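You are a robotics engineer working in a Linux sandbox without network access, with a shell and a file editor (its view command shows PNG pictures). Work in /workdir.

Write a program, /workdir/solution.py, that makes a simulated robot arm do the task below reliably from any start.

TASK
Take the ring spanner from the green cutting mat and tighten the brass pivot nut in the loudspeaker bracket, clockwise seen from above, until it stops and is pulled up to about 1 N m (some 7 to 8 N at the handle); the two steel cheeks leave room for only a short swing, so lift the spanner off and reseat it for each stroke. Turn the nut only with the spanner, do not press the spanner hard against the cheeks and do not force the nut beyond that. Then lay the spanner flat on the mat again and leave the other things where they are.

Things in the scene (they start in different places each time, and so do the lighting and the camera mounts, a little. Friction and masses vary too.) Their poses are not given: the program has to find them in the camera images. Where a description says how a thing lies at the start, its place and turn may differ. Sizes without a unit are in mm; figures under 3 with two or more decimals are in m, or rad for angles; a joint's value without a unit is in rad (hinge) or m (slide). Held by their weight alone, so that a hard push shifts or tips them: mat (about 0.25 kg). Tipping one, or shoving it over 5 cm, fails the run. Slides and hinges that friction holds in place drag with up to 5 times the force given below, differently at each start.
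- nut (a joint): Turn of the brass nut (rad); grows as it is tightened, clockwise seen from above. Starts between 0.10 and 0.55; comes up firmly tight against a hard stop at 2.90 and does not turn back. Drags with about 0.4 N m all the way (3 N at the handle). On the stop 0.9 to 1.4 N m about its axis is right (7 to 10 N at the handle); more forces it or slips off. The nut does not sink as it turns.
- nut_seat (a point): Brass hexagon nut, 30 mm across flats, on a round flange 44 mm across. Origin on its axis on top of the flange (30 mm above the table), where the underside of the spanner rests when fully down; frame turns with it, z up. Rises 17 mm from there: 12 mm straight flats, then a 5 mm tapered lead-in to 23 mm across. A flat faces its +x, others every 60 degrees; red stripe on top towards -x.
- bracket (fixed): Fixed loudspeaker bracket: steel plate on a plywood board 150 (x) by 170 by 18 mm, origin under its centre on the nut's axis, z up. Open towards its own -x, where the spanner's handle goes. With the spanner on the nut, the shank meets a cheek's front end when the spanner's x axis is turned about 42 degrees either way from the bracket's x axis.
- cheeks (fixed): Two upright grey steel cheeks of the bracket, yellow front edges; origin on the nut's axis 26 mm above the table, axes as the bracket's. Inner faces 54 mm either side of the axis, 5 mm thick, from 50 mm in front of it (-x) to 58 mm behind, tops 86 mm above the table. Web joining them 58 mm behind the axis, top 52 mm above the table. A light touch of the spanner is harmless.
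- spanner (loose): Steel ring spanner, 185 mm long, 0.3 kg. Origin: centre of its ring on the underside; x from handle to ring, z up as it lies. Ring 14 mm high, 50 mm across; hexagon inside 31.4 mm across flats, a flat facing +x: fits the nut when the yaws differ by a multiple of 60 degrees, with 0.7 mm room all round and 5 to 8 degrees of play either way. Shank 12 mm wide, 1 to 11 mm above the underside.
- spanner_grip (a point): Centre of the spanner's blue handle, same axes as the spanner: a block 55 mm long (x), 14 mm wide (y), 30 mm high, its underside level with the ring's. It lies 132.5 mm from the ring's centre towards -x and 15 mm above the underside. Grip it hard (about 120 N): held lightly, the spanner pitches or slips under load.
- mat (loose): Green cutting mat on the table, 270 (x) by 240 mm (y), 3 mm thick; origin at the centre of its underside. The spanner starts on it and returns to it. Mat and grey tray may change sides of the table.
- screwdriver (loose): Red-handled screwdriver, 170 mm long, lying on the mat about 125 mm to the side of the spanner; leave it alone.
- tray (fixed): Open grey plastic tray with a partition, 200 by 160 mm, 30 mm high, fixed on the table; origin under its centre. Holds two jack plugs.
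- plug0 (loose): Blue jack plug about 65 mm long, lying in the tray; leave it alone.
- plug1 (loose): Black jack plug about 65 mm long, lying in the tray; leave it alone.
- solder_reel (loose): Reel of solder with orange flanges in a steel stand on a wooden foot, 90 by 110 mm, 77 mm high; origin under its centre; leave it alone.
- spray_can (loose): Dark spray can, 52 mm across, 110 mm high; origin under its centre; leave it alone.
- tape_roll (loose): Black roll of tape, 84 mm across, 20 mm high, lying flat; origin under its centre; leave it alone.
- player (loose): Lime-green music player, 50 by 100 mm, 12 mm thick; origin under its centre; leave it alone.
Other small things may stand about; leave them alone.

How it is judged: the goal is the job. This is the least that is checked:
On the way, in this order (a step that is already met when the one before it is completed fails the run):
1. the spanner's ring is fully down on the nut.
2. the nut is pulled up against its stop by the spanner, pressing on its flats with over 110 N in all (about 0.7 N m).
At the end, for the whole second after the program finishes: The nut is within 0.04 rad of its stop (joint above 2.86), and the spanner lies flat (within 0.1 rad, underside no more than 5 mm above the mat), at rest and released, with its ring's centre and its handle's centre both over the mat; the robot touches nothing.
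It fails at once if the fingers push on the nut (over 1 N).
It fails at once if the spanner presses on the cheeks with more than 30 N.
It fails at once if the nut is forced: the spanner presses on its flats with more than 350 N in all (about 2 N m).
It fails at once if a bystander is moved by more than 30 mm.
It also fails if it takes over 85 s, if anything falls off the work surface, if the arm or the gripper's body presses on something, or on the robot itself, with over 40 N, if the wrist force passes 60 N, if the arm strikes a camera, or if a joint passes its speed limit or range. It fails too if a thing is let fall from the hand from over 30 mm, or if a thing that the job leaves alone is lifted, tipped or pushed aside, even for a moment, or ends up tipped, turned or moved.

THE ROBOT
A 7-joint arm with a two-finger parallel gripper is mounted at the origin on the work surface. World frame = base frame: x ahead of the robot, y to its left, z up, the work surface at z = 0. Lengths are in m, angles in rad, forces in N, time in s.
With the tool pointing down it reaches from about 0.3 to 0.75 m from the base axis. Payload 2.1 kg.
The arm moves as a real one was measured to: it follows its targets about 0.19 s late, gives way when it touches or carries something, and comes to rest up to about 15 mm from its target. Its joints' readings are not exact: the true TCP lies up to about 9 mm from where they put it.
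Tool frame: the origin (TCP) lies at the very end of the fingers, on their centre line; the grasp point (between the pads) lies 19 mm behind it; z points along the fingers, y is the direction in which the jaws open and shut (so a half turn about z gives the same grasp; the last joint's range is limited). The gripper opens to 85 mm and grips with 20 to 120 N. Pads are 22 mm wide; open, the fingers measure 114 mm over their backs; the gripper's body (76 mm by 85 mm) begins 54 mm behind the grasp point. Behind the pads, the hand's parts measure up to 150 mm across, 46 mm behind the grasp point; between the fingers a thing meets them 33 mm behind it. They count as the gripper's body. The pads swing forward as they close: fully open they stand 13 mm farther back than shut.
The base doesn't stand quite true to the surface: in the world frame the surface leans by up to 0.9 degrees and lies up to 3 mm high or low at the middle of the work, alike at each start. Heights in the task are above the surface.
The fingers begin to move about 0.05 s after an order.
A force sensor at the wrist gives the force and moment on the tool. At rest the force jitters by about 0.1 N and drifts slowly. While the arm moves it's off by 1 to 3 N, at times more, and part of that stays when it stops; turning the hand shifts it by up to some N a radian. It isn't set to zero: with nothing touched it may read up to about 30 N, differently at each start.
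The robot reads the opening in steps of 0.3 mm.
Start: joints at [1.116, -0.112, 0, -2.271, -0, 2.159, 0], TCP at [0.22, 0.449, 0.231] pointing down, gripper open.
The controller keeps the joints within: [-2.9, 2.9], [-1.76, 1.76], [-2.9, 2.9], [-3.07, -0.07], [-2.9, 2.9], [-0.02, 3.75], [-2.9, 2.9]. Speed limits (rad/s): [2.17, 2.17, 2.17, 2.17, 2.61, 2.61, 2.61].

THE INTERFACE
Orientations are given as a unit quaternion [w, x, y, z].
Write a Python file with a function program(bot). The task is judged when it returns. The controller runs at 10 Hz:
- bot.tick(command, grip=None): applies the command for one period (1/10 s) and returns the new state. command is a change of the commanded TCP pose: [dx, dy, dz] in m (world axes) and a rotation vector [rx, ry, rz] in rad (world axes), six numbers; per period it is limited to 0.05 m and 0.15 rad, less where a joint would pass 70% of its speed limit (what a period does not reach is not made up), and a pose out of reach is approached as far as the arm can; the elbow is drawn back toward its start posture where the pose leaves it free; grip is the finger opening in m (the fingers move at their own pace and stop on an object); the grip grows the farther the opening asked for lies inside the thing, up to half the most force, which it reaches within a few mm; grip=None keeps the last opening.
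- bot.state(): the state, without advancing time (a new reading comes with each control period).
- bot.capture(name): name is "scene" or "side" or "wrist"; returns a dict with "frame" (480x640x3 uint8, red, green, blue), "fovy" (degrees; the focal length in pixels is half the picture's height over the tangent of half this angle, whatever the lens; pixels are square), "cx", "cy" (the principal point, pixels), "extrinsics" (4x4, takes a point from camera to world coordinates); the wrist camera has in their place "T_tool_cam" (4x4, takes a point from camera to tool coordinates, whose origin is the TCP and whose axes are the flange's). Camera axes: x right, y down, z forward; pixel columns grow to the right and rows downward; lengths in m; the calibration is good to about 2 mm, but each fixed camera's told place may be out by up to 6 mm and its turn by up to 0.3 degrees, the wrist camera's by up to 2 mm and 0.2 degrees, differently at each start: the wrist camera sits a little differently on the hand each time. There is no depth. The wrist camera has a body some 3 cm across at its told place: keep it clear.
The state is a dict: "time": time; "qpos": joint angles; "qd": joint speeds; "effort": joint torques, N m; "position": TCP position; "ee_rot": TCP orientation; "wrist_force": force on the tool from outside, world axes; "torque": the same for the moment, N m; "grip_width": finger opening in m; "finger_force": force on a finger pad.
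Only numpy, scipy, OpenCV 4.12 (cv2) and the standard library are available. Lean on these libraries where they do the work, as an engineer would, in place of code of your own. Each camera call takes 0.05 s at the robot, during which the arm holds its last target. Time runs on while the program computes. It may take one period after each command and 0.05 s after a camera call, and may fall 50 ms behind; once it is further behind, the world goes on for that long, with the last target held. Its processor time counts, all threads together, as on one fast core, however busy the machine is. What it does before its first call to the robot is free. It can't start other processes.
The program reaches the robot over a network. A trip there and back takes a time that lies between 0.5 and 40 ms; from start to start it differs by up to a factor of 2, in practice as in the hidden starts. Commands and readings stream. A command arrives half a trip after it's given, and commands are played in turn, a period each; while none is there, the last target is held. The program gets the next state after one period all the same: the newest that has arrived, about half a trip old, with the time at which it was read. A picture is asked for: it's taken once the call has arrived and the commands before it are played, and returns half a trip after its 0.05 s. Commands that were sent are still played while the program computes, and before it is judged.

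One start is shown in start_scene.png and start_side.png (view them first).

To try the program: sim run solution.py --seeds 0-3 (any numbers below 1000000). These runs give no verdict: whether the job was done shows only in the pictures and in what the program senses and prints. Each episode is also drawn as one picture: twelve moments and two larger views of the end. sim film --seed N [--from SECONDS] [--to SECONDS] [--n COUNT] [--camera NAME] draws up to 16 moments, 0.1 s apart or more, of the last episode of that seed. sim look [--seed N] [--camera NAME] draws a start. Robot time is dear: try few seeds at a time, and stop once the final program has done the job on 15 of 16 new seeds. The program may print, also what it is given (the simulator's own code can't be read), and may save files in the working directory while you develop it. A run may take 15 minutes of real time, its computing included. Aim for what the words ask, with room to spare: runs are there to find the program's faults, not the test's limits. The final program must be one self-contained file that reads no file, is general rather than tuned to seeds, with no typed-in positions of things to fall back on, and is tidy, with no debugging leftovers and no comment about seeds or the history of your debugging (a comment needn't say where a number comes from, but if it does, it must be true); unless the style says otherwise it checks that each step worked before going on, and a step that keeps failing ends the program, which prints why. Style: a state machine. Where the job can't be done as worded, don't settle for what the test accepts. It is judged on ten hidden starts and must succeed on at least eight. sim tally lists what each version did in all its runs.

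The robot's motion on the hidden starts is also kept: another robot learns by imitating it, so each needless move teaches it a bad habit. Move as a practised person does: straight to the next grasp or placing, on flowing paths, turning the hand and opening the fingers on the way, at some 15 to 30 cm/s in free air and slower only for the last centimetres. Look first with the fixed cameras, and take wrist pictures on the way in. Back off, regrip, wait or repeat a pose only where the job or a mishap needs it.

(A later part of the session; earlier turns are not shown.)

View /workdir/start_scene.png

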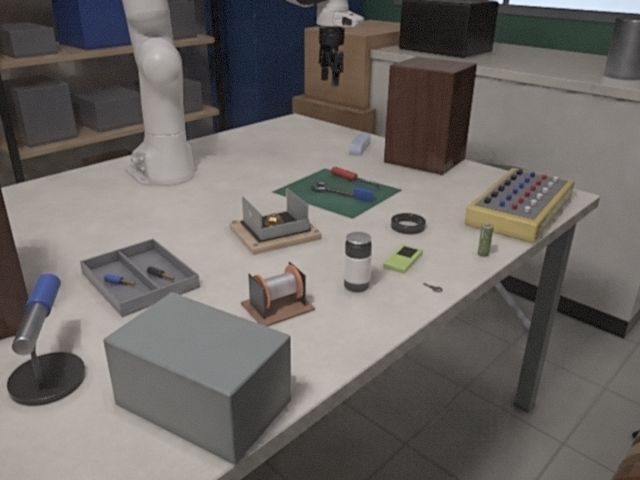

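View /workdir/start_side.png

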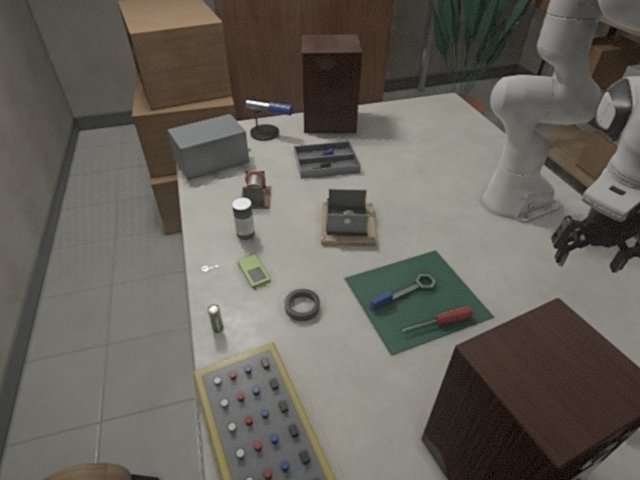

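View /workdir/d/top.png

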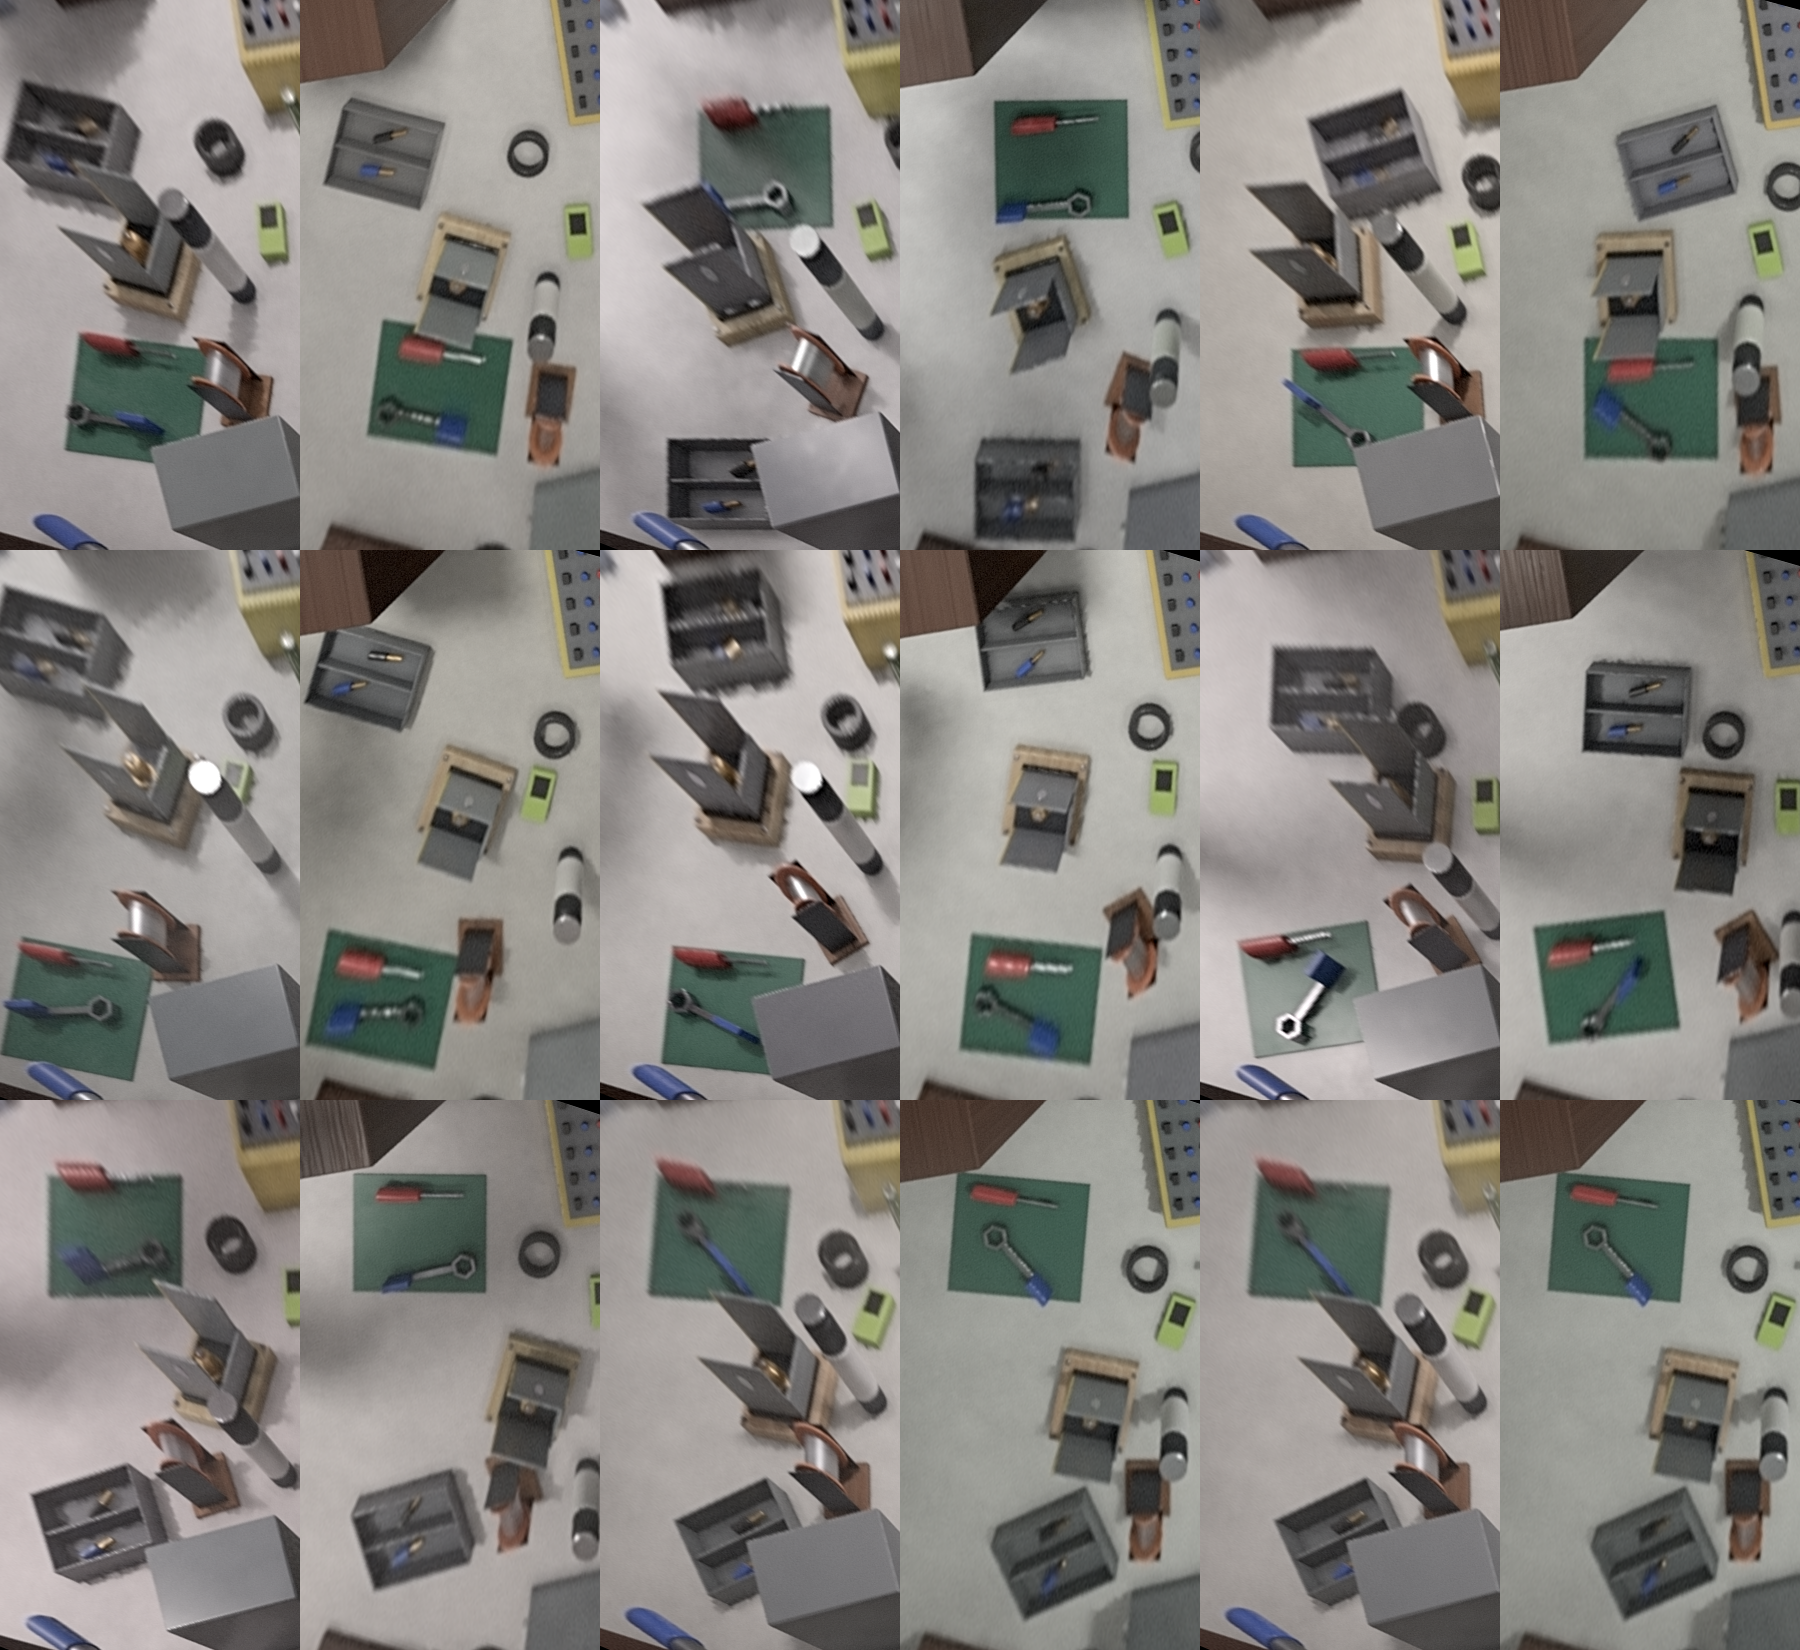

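```bash
cd /workdir; cat > ex1.py <<'E'
import numpy as np, pickle
from scipy.spatial.transform import Rotation as Ro
def RR(q): return Ro.from_quat(q,scalar_first=True)
def program(bot):
    s=bot.state(); log=[]; pics=[]
    C=dict(p=np.array(s['position']),yaw=1.116)
    def tick(p,yaw,g=None):
        s=bot.tick([*(p-C['p']),0,0,yaw-C['yaw']],g); C['p']=p.copy();C['yaw']=yaw
        log.append(dict(s,cp=p.copy(),cyaw=yaw)); return s
    def move(p,yaw,T,g=None,hold=6,snap=()):
        p0,y0=C['p'].copy(),C['yaw']; n=int(T*10)
        for i in range(1,n+1):
            u=i/n; u=u*u*(3-2*u); tick(p0+(np.array(p)-p0)*u,y0+(yaw-y0)*u,g)
            if i in snap: pic()
        for i in range(hold): tick(C['p'],C['yaw'])
        if hold: pic()
    def pic():
        a=bot.state(); c=bot.capture('wrist'); pics.append((a,c,bot.state(),len(log)))
    try:
        move([0.45,0.04,0.25],0,2.6,snap=(12,18))
        move([0.55,0.04,0.14],0,1.2)
        move([0.55,0.10,0.14],0.6,1.0)
        move([0.57,-0.04,0.14],-0.6,1.6)
        move([0.42,-0.08,0.17],0,1.4,g=0.014)
        move([0.41,0.04,0.15],0,1.0)
        move([0.44,-0.38,0.2],-2.4,3.0,g=0.06)
        move([0.47,-0.42,0.15],-3.3,1.2)
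        move([0.47,-0.42,0.15],-3.6,1.)
        move([0.47,-0.42,0.15],-3.9,1.,hold=15)
        move([0.47,-0.42,0.15],-3.4,1.,hold=15)
    finally:
        pickle.dump((log,pics),open('/workdir/d/ex1.pkl','wb'))
E
sim run ex1.py --seeds 4; cat > v3.py <<'E'
import numpy as np,pickle,cv2
from scipy.spatial.transform import Rotation as Ro
np.set_printoptions(precision=3,suppress=True,linewidth=200)
log,pics=pickle.load(open('d/ex1.pkl','rb'))
for i,s in enumerate(log):
  if i%3==0:
    R=Ro.from_quat(s['ee_rot'],scalar_first=True).as_matrix()
    e=Ro.from_matrix(R@(Ro.from_euler('z',s['cyaw']).as_matrix()@np.diag([1,-1,-1])).T).as_rotvec()
    print(i,'%.2f'%s['time'],np.round((s['position']-s['cp'])*1e3,1),e,s['qpos'],np.round(s['wrist_force'],1),np.round(s['torque'],2))
for a,c,b,n in pics: print(a['time'],b['time'],n,log[min(n,len(log)-1)]['time'],c.keys())
ims=[p[1]['frame'][:,:,::-1] for p in pics]
cv2.imwrite('d/w.png',np.vstack([np.hstack(ims[3*r:3*r+3]) for r in range(4)]))
E
python3 v3.py
```

View /workdir/d/w.png

```text
seed 4: ran (26.52 s)
  peaks (forces smoothed over 0.04 s; joint_speed as a share of its limit): {'wrist_N': 1.6, 'joint_speed': 0.55}
seed 4 drawn, picture: /workdir/pics/film_9_4.png
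1 run
0 0.10 [-1.   1.8 -0.1] [-0.001  0.     0.005] [ 1.116 -0.111  0.    -2.271  0.     2.159  0.   ] [-6.4 -0.6 -1.9] [ 0.01  0.19 -0.08]
3 0.40 [-10.3  21.7  -3.2] [-0.004  0.003  0.059] [ 1.11  -0.111 -0.006 -2.276 -0.     2.159  0.   ] [-7.3  0.4 -1.6] [ 0.09  0.23 -0.06]
6 0.70 [-14.2  39.4  -7.3] [-0.008  0.012  0.1  ] [ 1.071 -0.147 -0.037 -2.319 -0.     2.159  0.017] [-7.1  0.2 -2.1] [ 0.08  0.19 -0.07]
9 1.00 [-16.5  49.4  -6.7] [0.    0.014 0.124] [ 0.999 -0.229 -0.085 -2.396 -0.01   2.159  0.05 ] [-6.8  0.3 -2.7] [ 0.06  0.2  -0.08]
12 1.37 [-9.9 38.5 -5.6] [0.007 0.009 0.105] [ 0.872 -0.327 -0.155 -2.479 -0.046  2.152  0.088] [-5.1  0.1 -2.7] [-0.1   0.12 -0.08]
15 1.67 [-18.8  50.5  -5.8] [0.008 0.005 0.135] [ 0.771 -0.368 -0.202 -2.506 -0.074  2.143  0.119] [-7.8  2.3 -1.3] [ 0.09  0.25 -0.08]
18 2.03 [-13.1  28.3  -7.4] [0.014 0.003 0.09 ] [ 0.615 -0.379 -0.268 -2.506 -0.099  2.139  0.129] [-6.2  0.8 -1.7] [-0.1   0.2  -0.09]
21 2.33 [-19.4  32.2  -4.7] [ 0.021 -0.008  0.094] [ 0.531 -0.372 -0.295 -2.487 -0.103  2.139  0.145] [-7.3  3.2 -2.2] [ 0.07  0.28 -0.07]
24 2.63 [-11.1  14.   -3.1] [ 0.016 -0.014  0.054] [ 0.445 -0.334 -0.31  -2.445 -0.103  2.139  0.146] [-6.5  2.7 -1.5] [ 0.03  0.27 -0.08]
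27 2.93 [-2.1 -1.6 -3.9] [ 0.005 -0.013  0.018] [ 0.404 -0.304 -0.306 -2.42  -0.103  2.139  0.147] [-6.5  3.3 -1.7] [ 0.08  0.26 -0.08]
30 3.23 [-1.2 -2.2 -3.9] [-0.005 -0.013  0.018] [ 0.376 -0.298 -0.276 -2.417 -0.102  2.139  0.147] [-6.6  3.4 -2. ] [ 0.15  0.29 -0.07]
33 3.60 [-8.6 -2.6  4.1] [-0.008 -0.013  0.012] [ 0.344 -0.295 -0.246 -2.417 -0.095  2.139  0.147] [-6.1  3.4 -1.7] [ 0.15  0.29 -0.07]
36 3.90 [-30.1  -2.5  25. ] [-0.008 -0.004 -0.003] [ 0.324 -0.245 -0.23  -2.401 -0.077  2.164  0.147] [-7.5  3.3 -2. ] [ 0.15  0.31 -0.08]
39 4.20 [-35.6  -2.   29.1] [-0.009 -0.003 -0.009] [ 0.303 -0.101 -0.22  -2.351 -0.04   2.254  0.119] [-6.3  3.  -2.1] [ 0.15  0.26 -0.07]
42 4.50 [-25.8  -2.6  16.5] [-0.013  0.003 -0.01 ] [ 0.277  0.061 -0.201 -2.269 -0.001  2.325  0.086] [-6.1  3.5 -2.6] [ 0.16  0.21 -0.08]
45 4.80 [-9.5 -3.2 -2.1] [-0.018  0.011 -0.009] [ 0.252  0.149 -0.18  -2.212  0.013  2.347  0.075] [-6.  3. -2.] [ 0.16  0.19 -0.07]
48 5.10 [-6.  -2.6 -1.9] [-0.017  0.008 -0.009] [ 0.234  0.156 -0.161 -2.202  0.013  2.347  0.075] [-6.4  3.7 -2.1] [ 0.17  0.23 -0.08]
51 5.47 [-5.8 -8.  -1.9] [-0.014  0.007 -0.066] [ 0.216  0.156 -0.143 -2.202  0.013  2.347  0.07 ] [-6.5  3.1 -2.1] [ 0.13  0.24 -0.09]
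54 5.77 [ -6.1 -17.4  -1.4] [-0.009  0.006 -0.174] [ 0.208  0.156 -0.11  -2.2    0.013  2.347 -0.036] [-6.5  2.3 -1.4] [ 0.1   0.23 -0.09]
57 6.07 [ -6.7 -13.1  -0.4] [-0.001  0.004 -0.169] [ 0.207  0.159 -0.06  -2.192  0.013  2.347 -0.23 ] [-6.6  2.2 -2.1] [ 0.1   0.26 -0.06]
60 6.37 [-6.6 -0.2 -0.8] [ 0.004  0.003 -0.052] [ 0.207  0.167 -0.028 -2.183  0.013  2.347 -0.376] [-7.4  1.8 -1.7] [ 0.09  0.25 -0.06]
63 6.67 [-6.   1.1 -1.1] [ 0.004  0.003 -0.021] [ 0.206  0.17  -0.024 -2.18   0.013  2.347 -0.406] [-6.8  1.1 -1.9] [ 0.03  0.24 -0.08]
66 7.03 [-6.1  2.3 -1. ] [ 0.005  0.003 -0.005] [ 0.204  0.17  -0.023 -2.18   0.013  2.347 -0.409] [-7.   1.2 -1.9] [ 0.04  0.25 -0.08]
69 7.33 [-7.8 16.  -1. ] [0.005 0.003 0.132] [ 0.193  0.17  -0.024 -2.18   0.013  2.347 -0.384] [-6.3  2.2 -1.6] [ 0.1   0.25 -0.05]
72 7.63 [-8.6 22.7 -1. ] [-0.     0.002  0.22 ] [ 0.172  0.17  -0.054 -2.18   0.013  2.347 -0.221] [-7.1  3.1 -1.7] [ 0.1   0.26 -0.07]
75 7.93 [-9.  21.7 -0.8] [-0.008  0.001  0.241] [ 0.148  0.174 -0.099 -2.174  0.013  2.347  0.02 ] [-6.5  4.3 -2.1] [ 0.14  0.26 -0.08]
78 8.23 [-8.2 15.6 -0.8] [-0.011 -0.002  0.197] [ 0.12   0.186 -0.139 -2.16   0.02   2.347  0.262] [-5.2  3.8 -1.5] [ 0.16  0.24 -0.08]
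81 8.53 [-5.8  3.2 -1.3] [-0.012 -0.005  0.087] [ 0.095  0.199 -0.159 -2.145  0.028  2.347  0.433] [-6.   4.  -2.2] [ 0.17  0.23 -0.07]
84 8.83 [-4.2 -3.1 -1.7] [-0.013 -0.006  0.024] [ 0.084  0.205 -0.159 -2.138  0.028  2.347  0.484] [-5.1  4.9 -1.9] [ 0.21  0.22 -0.06]
87 9.13 [-3.9 -2.1 -1.8] [-0.01  -0.006  0.018] [ 0.074  0.205 -0.148 -2.138  0.028  2.347  0.491] [-4.7  4.8 -1.7] [ 0.23  0.24 -0.06]
90 9.50 [13.8  2.7 -5.5] [-0.007 -0.007 -0.053] [ 0.058  0.205 -0.132 -2.137  0.028  2.347  0.491] [-4.8  4.6 -1.8] [ 0.22  0.22 -0.06]
93 9.80 [ 38.6   7.7 -14.9] [-0.     0.006 -0.13 ] [ 0.032  0.172 -0.121 -2.183  0.028  2.347  0.387] [-4.4  3.9 -1.6] [ 0.2   0.15 -0.06]
96 10.10 [ 42.9   6.9 -14. ] [ 0.004  0.016 -0.149] [-0.004  0.051 -0.118 -2.312  0.014  2.347  0.192] [-6.1  4.4 -2.3] [ 0.16  0.2  -0.07]
99 10.40 [ 32.5   5.9 -10.1] [ 0.006  0.014 -0.114] [-0.039 -0.09  -0.118 -2.451 -0.008  2.347 -0.004] [-6.7  4.6 -2. ] [ 0.12  0.26 -0.05]
102 10.70 [11.3  3.  -5.1] [ 0.007  0.007 -0.039] [-0.061 -0.188 -0.12  -2.542 -0.022  2.347 -0.123] [-6.6  3.2 -1.9] [ 0.1   0.3  -0.06]
105 11.00 [ 5.   2.7 -3.6] [ 0.009  0.004 -0.02 ] [-0.065 -0.212 -0.12  -2.563 -0.023  2.347 -0.146] [-6.1  3.5 -2. ] [ 0.11  0.26 -0.07]
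108 11.37 [ 4.9 -1.4 -3.2] [ 0.008  0.004 -0.018] [-0.075 -0.212 -0.11  -2.563 -0.023  2.347 -0.149] [-6.6  3.4 -1.7] [ 0.1   0.25 -0.07]
111 11.67 [  6.2 -29.7   0.6] [0.003 0.012 0.004] [-0.078 -0.213 -0.082 -2.571 -0.023  2.347 -0.145] [-5.8  3.  -2.1] [ 0.04  0.22 -0.07]
114 11.97 [  5.5 -37.7   1.9] [-0.008  0.022  0.017] [-0.049 -0.22  -0.003 -2.6   -0.014  2.359 -0.059] [-6.2  2.9 -0.9] [ 0.14  0.21 -0.08]
117 12.27 [  2.7 -15.2  -0.9] [-0.011  0.02   0.021] [ 0.005 -0.221  0.061 -2.622  0.005  2.382  0.04 ] [-6.4  4.5 -2.2] [ 0.25  0.23 -0.07]
120 12.57 [ 0.9 -3.7 -2.6] [-0.012  0.018  0.019] [ 0.022 -0.221  0.072 -2.628  0.008  2.388  0.068] [-6.6  3.4 -1.8] [ 0.17  0.23 -0.08]
123 12.87 [ 1.  -3.7 -2.5] [-0.012  0.018  0.018] [ 0.022 -0.221  0.072 -2.628  0.008  2.389  0.069] [-6.3  3.  -1.7] [ 0.15  0.22 -0.08]
126 13.22 [ 0.3  6.4 -3.9] [-0.011  0.018  0.07 ] [ 0.022 -0.221  0.068 -2.628  0.008  2.389  0.08 ] [-6.5  3.5 -2.1] [ 0.19  0.23 -0.07]
129 13.53 [-0.7 23.1 -7. ] [-0.003  0.017  0.144] [ 0.01  -0.222  0.039 -2.628  0.008  2.389  0.148] [-6.3  4.1 -1.5] [ 0.21  0.22 -0.07]
132 13.82 [-2.7 32.7 -9.9] [0.005 0.01  0.198] [-0.052 -0.228  0.007 -2.628  0.008  2.389  0.27 ] [-5.4  3.9 -1.8] [ 0.19  0.23 -0.06]
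135 14.12 [-3.2 39.9 -9.4] [ 0.009 -0.009  0.233] [-0.14  -0.229 -0.027 -2.611  0.008  2.388  0.44 ] [-4.1  6.5 -2.3] [ 0.2   0.21 -0.04]
138 14.43 [-5.2 44.1 -5.8] [ 0.007 -0.023  0.251] [-0.237 -0.212 -0.062 -2.563  0.004  2.369  0.649] [-3.4  4.3 -1. ] [ 0.21  0.23 -0.04]
141 14.72 [-6.1 44.5 -5.2] [ 0.004 -0.026  0.25 ] [-0.328 -0.156 -0.096 -2.478  0.002  2.343  0.881] [-2.8  5.4 -2.6] [ 0.22  0.18 -0.02]
144 15.03 [-6.8 40.6 -4.7] [-0.003 -0.023  0.232] [-0.405 -0.079 -0.127 -2.37   0.002  2.311  1.117] [-0.8  3.9 -2.1] [ 0.21  0.13 -0.  ]
147 15.32 [-7.7 32.5 -4.2] [-0.011 -0.015  0.195] [-0.465  0.003 -0.152 -2.254  0.002  2.275  1.337] [ 0.3  3.4 -2.5] [ 0.2   0.08 -0.  ]
150 15.62 [-7.8 21.1 -3.6] [-0.018 -0.005  0.139] [-0.509  0.077 -0.167 -2.148  0.004  2.24   1.515] [-0.9  2.6 -1.9] [ 0.18  0.02 -0.  ]
153 15.93 [-5.8  7.1 -3. ] [-0.018 -0.002  0.061] [-0.54   0.129 -0.17  -2.075  0.012  2.215  1.624] [ 0.5  1.8 -1.9] [0.15 0.   0.  ]
156 16.23 [-4.6 -0.4 -3.2] [-0.017  0.001  0.022] [-0.551  0.147 -0.167 -2.05   0.013  2.206  1.654] [-0.1  2.6 -1.8] [ 0.18 -0.    0.01]
159 16.52 [-3.5  0.3 -3.2] [-0.016 -0.     0.019] [-0.564  0.148 -0.152 -2.048  0.013  2.205  1.659] [-0.1  2.2 -1.7] [0.19 0.   0.  ]
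162 16.88 [-8.   5.9  3.9] [-0.014  0.     0.126] [-0.578  0.151 -0.139 -2.046  0.013  2.205  1.691] [-0.2  2.9 -1.6] [0.19 0.01 0.02]
165 17.18 [-15.   13.3  11.5] [-0.008  0.009  0.229] [-0.584  0.189 -0.138 -2.019  0.017  2.205  1.891] [ 0.2  2.3 -1.6] [ 0.15 -0.03  0.01]
168 17.48 [-15.5  16.2  10.9] [0.002 0.015 0.225] [-0.588  0.26  -0.14  -1.966  0.033  2.212  2.191] [ 0.7  0.2 -2.1] [ 0.07 -0.06  0.  ]
171 17.78 [-11.2  10.    2.5] [0.003 0.016 0.105] [-0.588  0.326 -0.149 -1.915  0.048  2.222  2.436] [ 0.3 -0.6 -2. ] [ 0.01 -0.06 -0.01]
174 18.08 [-7.3  5.2 -2.2] [0.001 0.018 0.027] [-0.589  0.35  -0.149 -1.892  0.049  2.223  2.514] [-0.  -0.8 -2. ] [ 0.01 -0.06 -0.01]
177 18.38 [-6.9  4.  -1.5] [0.002 0.015 0.018] [-0.598  0.35  -0.141 -1.89   0.049  2.223  2.521] [-0.4 -0.8 -2. ] [ 0.01 -0.04 -0.  ]
180 18.74 [-6.3  4.6 -1.7] [0.005 0.012 0.065] [-0.611  0.35  -0.128 -1.889  0.049  2.223  2.538] [-0.3 -0.7 -2.2] [ 0.   -0.03 -0.  ]
183 19.04 [-6.3  4.6 -1.7] [0.006 0.011 0.102] [-0.613  0.35  -0.126 -1.889  0.049  2.223  2.631] [-0.8 -1.1 -1.8] [-0.02 -0.02 -0.01]
186 19.34 [-6.3  4.6 -1.7] [0.006 0.012 0.079] [-0.613  0.35  -0.126 -1.889  0.049  2.223  2.751] [-1.  -1.3 -1.8] [-0.02 -0.02 -0.01]
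189 19.64 [-6.6  4.2 -1.7] [0.005 0.012 0.026] [-0.613  0.35  -0.127 -1.889  0.049  2.223  2.812] [-1.1 -1.4 -2.3] [-0.03 -0.01 -0.01]
192 19.94 [-6.8  4.  -1.7] [0.005 0.012 0.019] [-0.613  0.35  -0.127 -1.889  0.049  2.223  2.818] [-1.2 -1.3 -1.9] [-0.03 -0.01 -0.02]
195 20.30 [-6.9  3.8 -1.6] [0.005 0.012 0.046] [-0.612  0.35  -0.128 -1.889  0.049  2.223  2.822] [-1.3 -1.5 -2. ] [-0.03 -0.01 -0.01]
198 20.60 [-7.8  2.3 -1.3] [0.007 0.008 0.096] [-0.546  0.353 -0.204 -1.889  0.087  2.223  2.862] [-1.4 -1.8 -1.8] [-0.05  0.   -0.02]
201 20.90 [-6.8  1.3 -4.5] [ 0.009 -0.004  0.089] [-0.254  0.4   -0.527 -1.889  0.259  2.219  2.874] [-2.2 -2.4 -1.9] [-0.08  0.05 -0.03]
204 21.20 [-4.1  3.9 -4.4] [ 0.002 -0.005  0.034] [-0.039  0.464 -0.762 -1.886  0.398  2.197  2.879] [-2.3 -1.9 -2. ] [-0.05  0.06 -0.04]
207 21.50 [-3.1  1.8 -3.2] [-0.005 -0.003  0.02 ] [-0.008  0.481 -0.799 -1.879  0.418  2.191  2.882] [-2.5 -1.8 -1.9] [-0.05  0.06 -0.02]
210 21.80 [-3.8  1.  -2.8] [-0.005 -0.003  0.017] [-0.008  0.481 -0.801 -1.879  0.419  2.19   2.882] [-2.2 -1.7 -1.7] [-0.04  0.05 -0.02]
213 22.10 [-3.8  1.  -2.8] [-0.005 -0.003  0.017] [-0.008  0.481 -0.801 -1.879  0.419  2.19   2.882] [-2.2 -1.9 -1.7] [-0.04  0.06 -0.02]
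216 22.40 [-3.8  1.  -2.8] [-0.005 -0.003  0.017] [-0.008  0.481 -0.801 -1.879  0.419  2.19   2.882] [-2.4 -1.7 -1.7] [-0.04  0.06 -0.02]
219 22.76 [-3.8  1.  -2.8] [-0.005 -0.003  0.003] [-0.008  0.481 -0.801 -1.879  0.419  2.19   2.882] [-2.6 -1.8 -2. ] [-0.05  0.06 -0.02]
222 23.06 [-3.1  1.  -2.4] [-0.005 -0.004 -0.123] [-0.008  0.481 -0.801 -1.878  0.419  2.19   2.848] [-2.2 -1.9 -1.9] [-0.04  0.05 -0.03]
225 23.36 [-0.6  3.5 -4.4] [-0.001 -0.003 -0.161] [-0.019  0.481 -0.784 -1.875  0.414  2.19   2.678] [-1.3 -0.9 -1.6] [-0.    0.02 -0.02]
228 23.66 [ -1.4   2.9 -10. ] [ 0.004  0.015 -0.084] [-0.099  0.471 -0.694 -1.862  0.356  2.19   2.531] [-1.2 -1.6 -2.2] [-0.02 -0.02  0.  ]
231 23.96 [-1.9  2.5 -8.4] [ 0.01   0.014 -0.024] [-0.176  0.445 -0.609 -1.86   0.305  2.193  2.5  ] [-0.8 -1.5 -2.1] [-0.04 -0.02 -0.01]
234 24.26 [-1.2  2.5 -7.7] [ 0.013  0.01  -0.002] [-0.238  0.428 -0.54  -1.86   0.27   2.199  2.5  ] [-1.  -1.  -2.2] [-0.02 -0.02 -0.01]
237 24.56 [-1.1  2.1 -7.7] [0.015 0.009 0.008] [-0.293  0.416 -0.479 -1.86   0.239  2.203  2.508] [-0.9 -0.8 -2.1] [-0.03 -0.02 -0.01]
240 24.86 [-0.7  2.3 -7.5] [0.015 0.008 0.009] [-0.342  0.407 -0.425 -1.86   0.211  2.207  2.526] [-1.  -1.3 -2. ] [-0.03 -0.02 -0.01]
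243 25.16 [-0.5  2.3 -7.4] [0.016 0.008 0.009] [-0.386  0.399 -0.376 -1.86   0.187  2.209  2.541] [-0.6 -1.1 -2.1] [-0.04 -0.01 -0.01]
1.2 1.2667 12 1.3667 dict_keys(['frame', 'fovy', 'cx', 'cy', 'T_tool_cam'])
1.8667 1.9333 18 2.0333 dict_keys(['frame', 'fovy', 'cx', 'cy', 'T_tool_cam'])
3.3333 3.4 32 3.5 dict_keys(['frame', 'fovy', 'cx', 'cy', 'T_tool_cam'])
5.2 5.2667 50 5.3667 dict_keys(['frame', 'fovy', 'cx', 'cy', 'T_tool_cam'])
6.8667 6.9333 66 7.0333 dict_keys(['frame', 'fovy', 'cx', 'cy', 'T_tool_cam'])
9.1333 9.2 88 9.3 dict_keys(['frame', 'fovy', 'cx', 'cy', 'T_tool_cam'])
11.2 11.2667 108 11.3667 dict_keys(['frame', 'fovy', 'cx', 'cy', 'T_tool_cam'])
12.8667 12.925 124 13.025 dict_keys(['frame', 'fovy', 'cx', 'cy', 'T_tool_cam'])
16.525 16.5833 160 16.6833 dict_keys(['frame', 'fovy', 'cx', 'cy', 'T_tool_cam'])
18.3833 18.4417 178 18.5417 dict_keys(['frame', 'fovy', 'cx', 'cy', 'T_tool_cam'])
20.0417 20.1 194 20.2 dict_keys(['frame', 'fovy', 'cx', 'cy', 'T_tool_cam'])
22.6 22.6583 219 22.7583 dict_keys(['frame', 'fovy', 'cx', 'cy', 'T_tool_cam'])
25.1583 25.2167 244 25.1583 dict_keys(['frame', 'fovy', 'cx', 'cy', 'T_tool_cam'])
```

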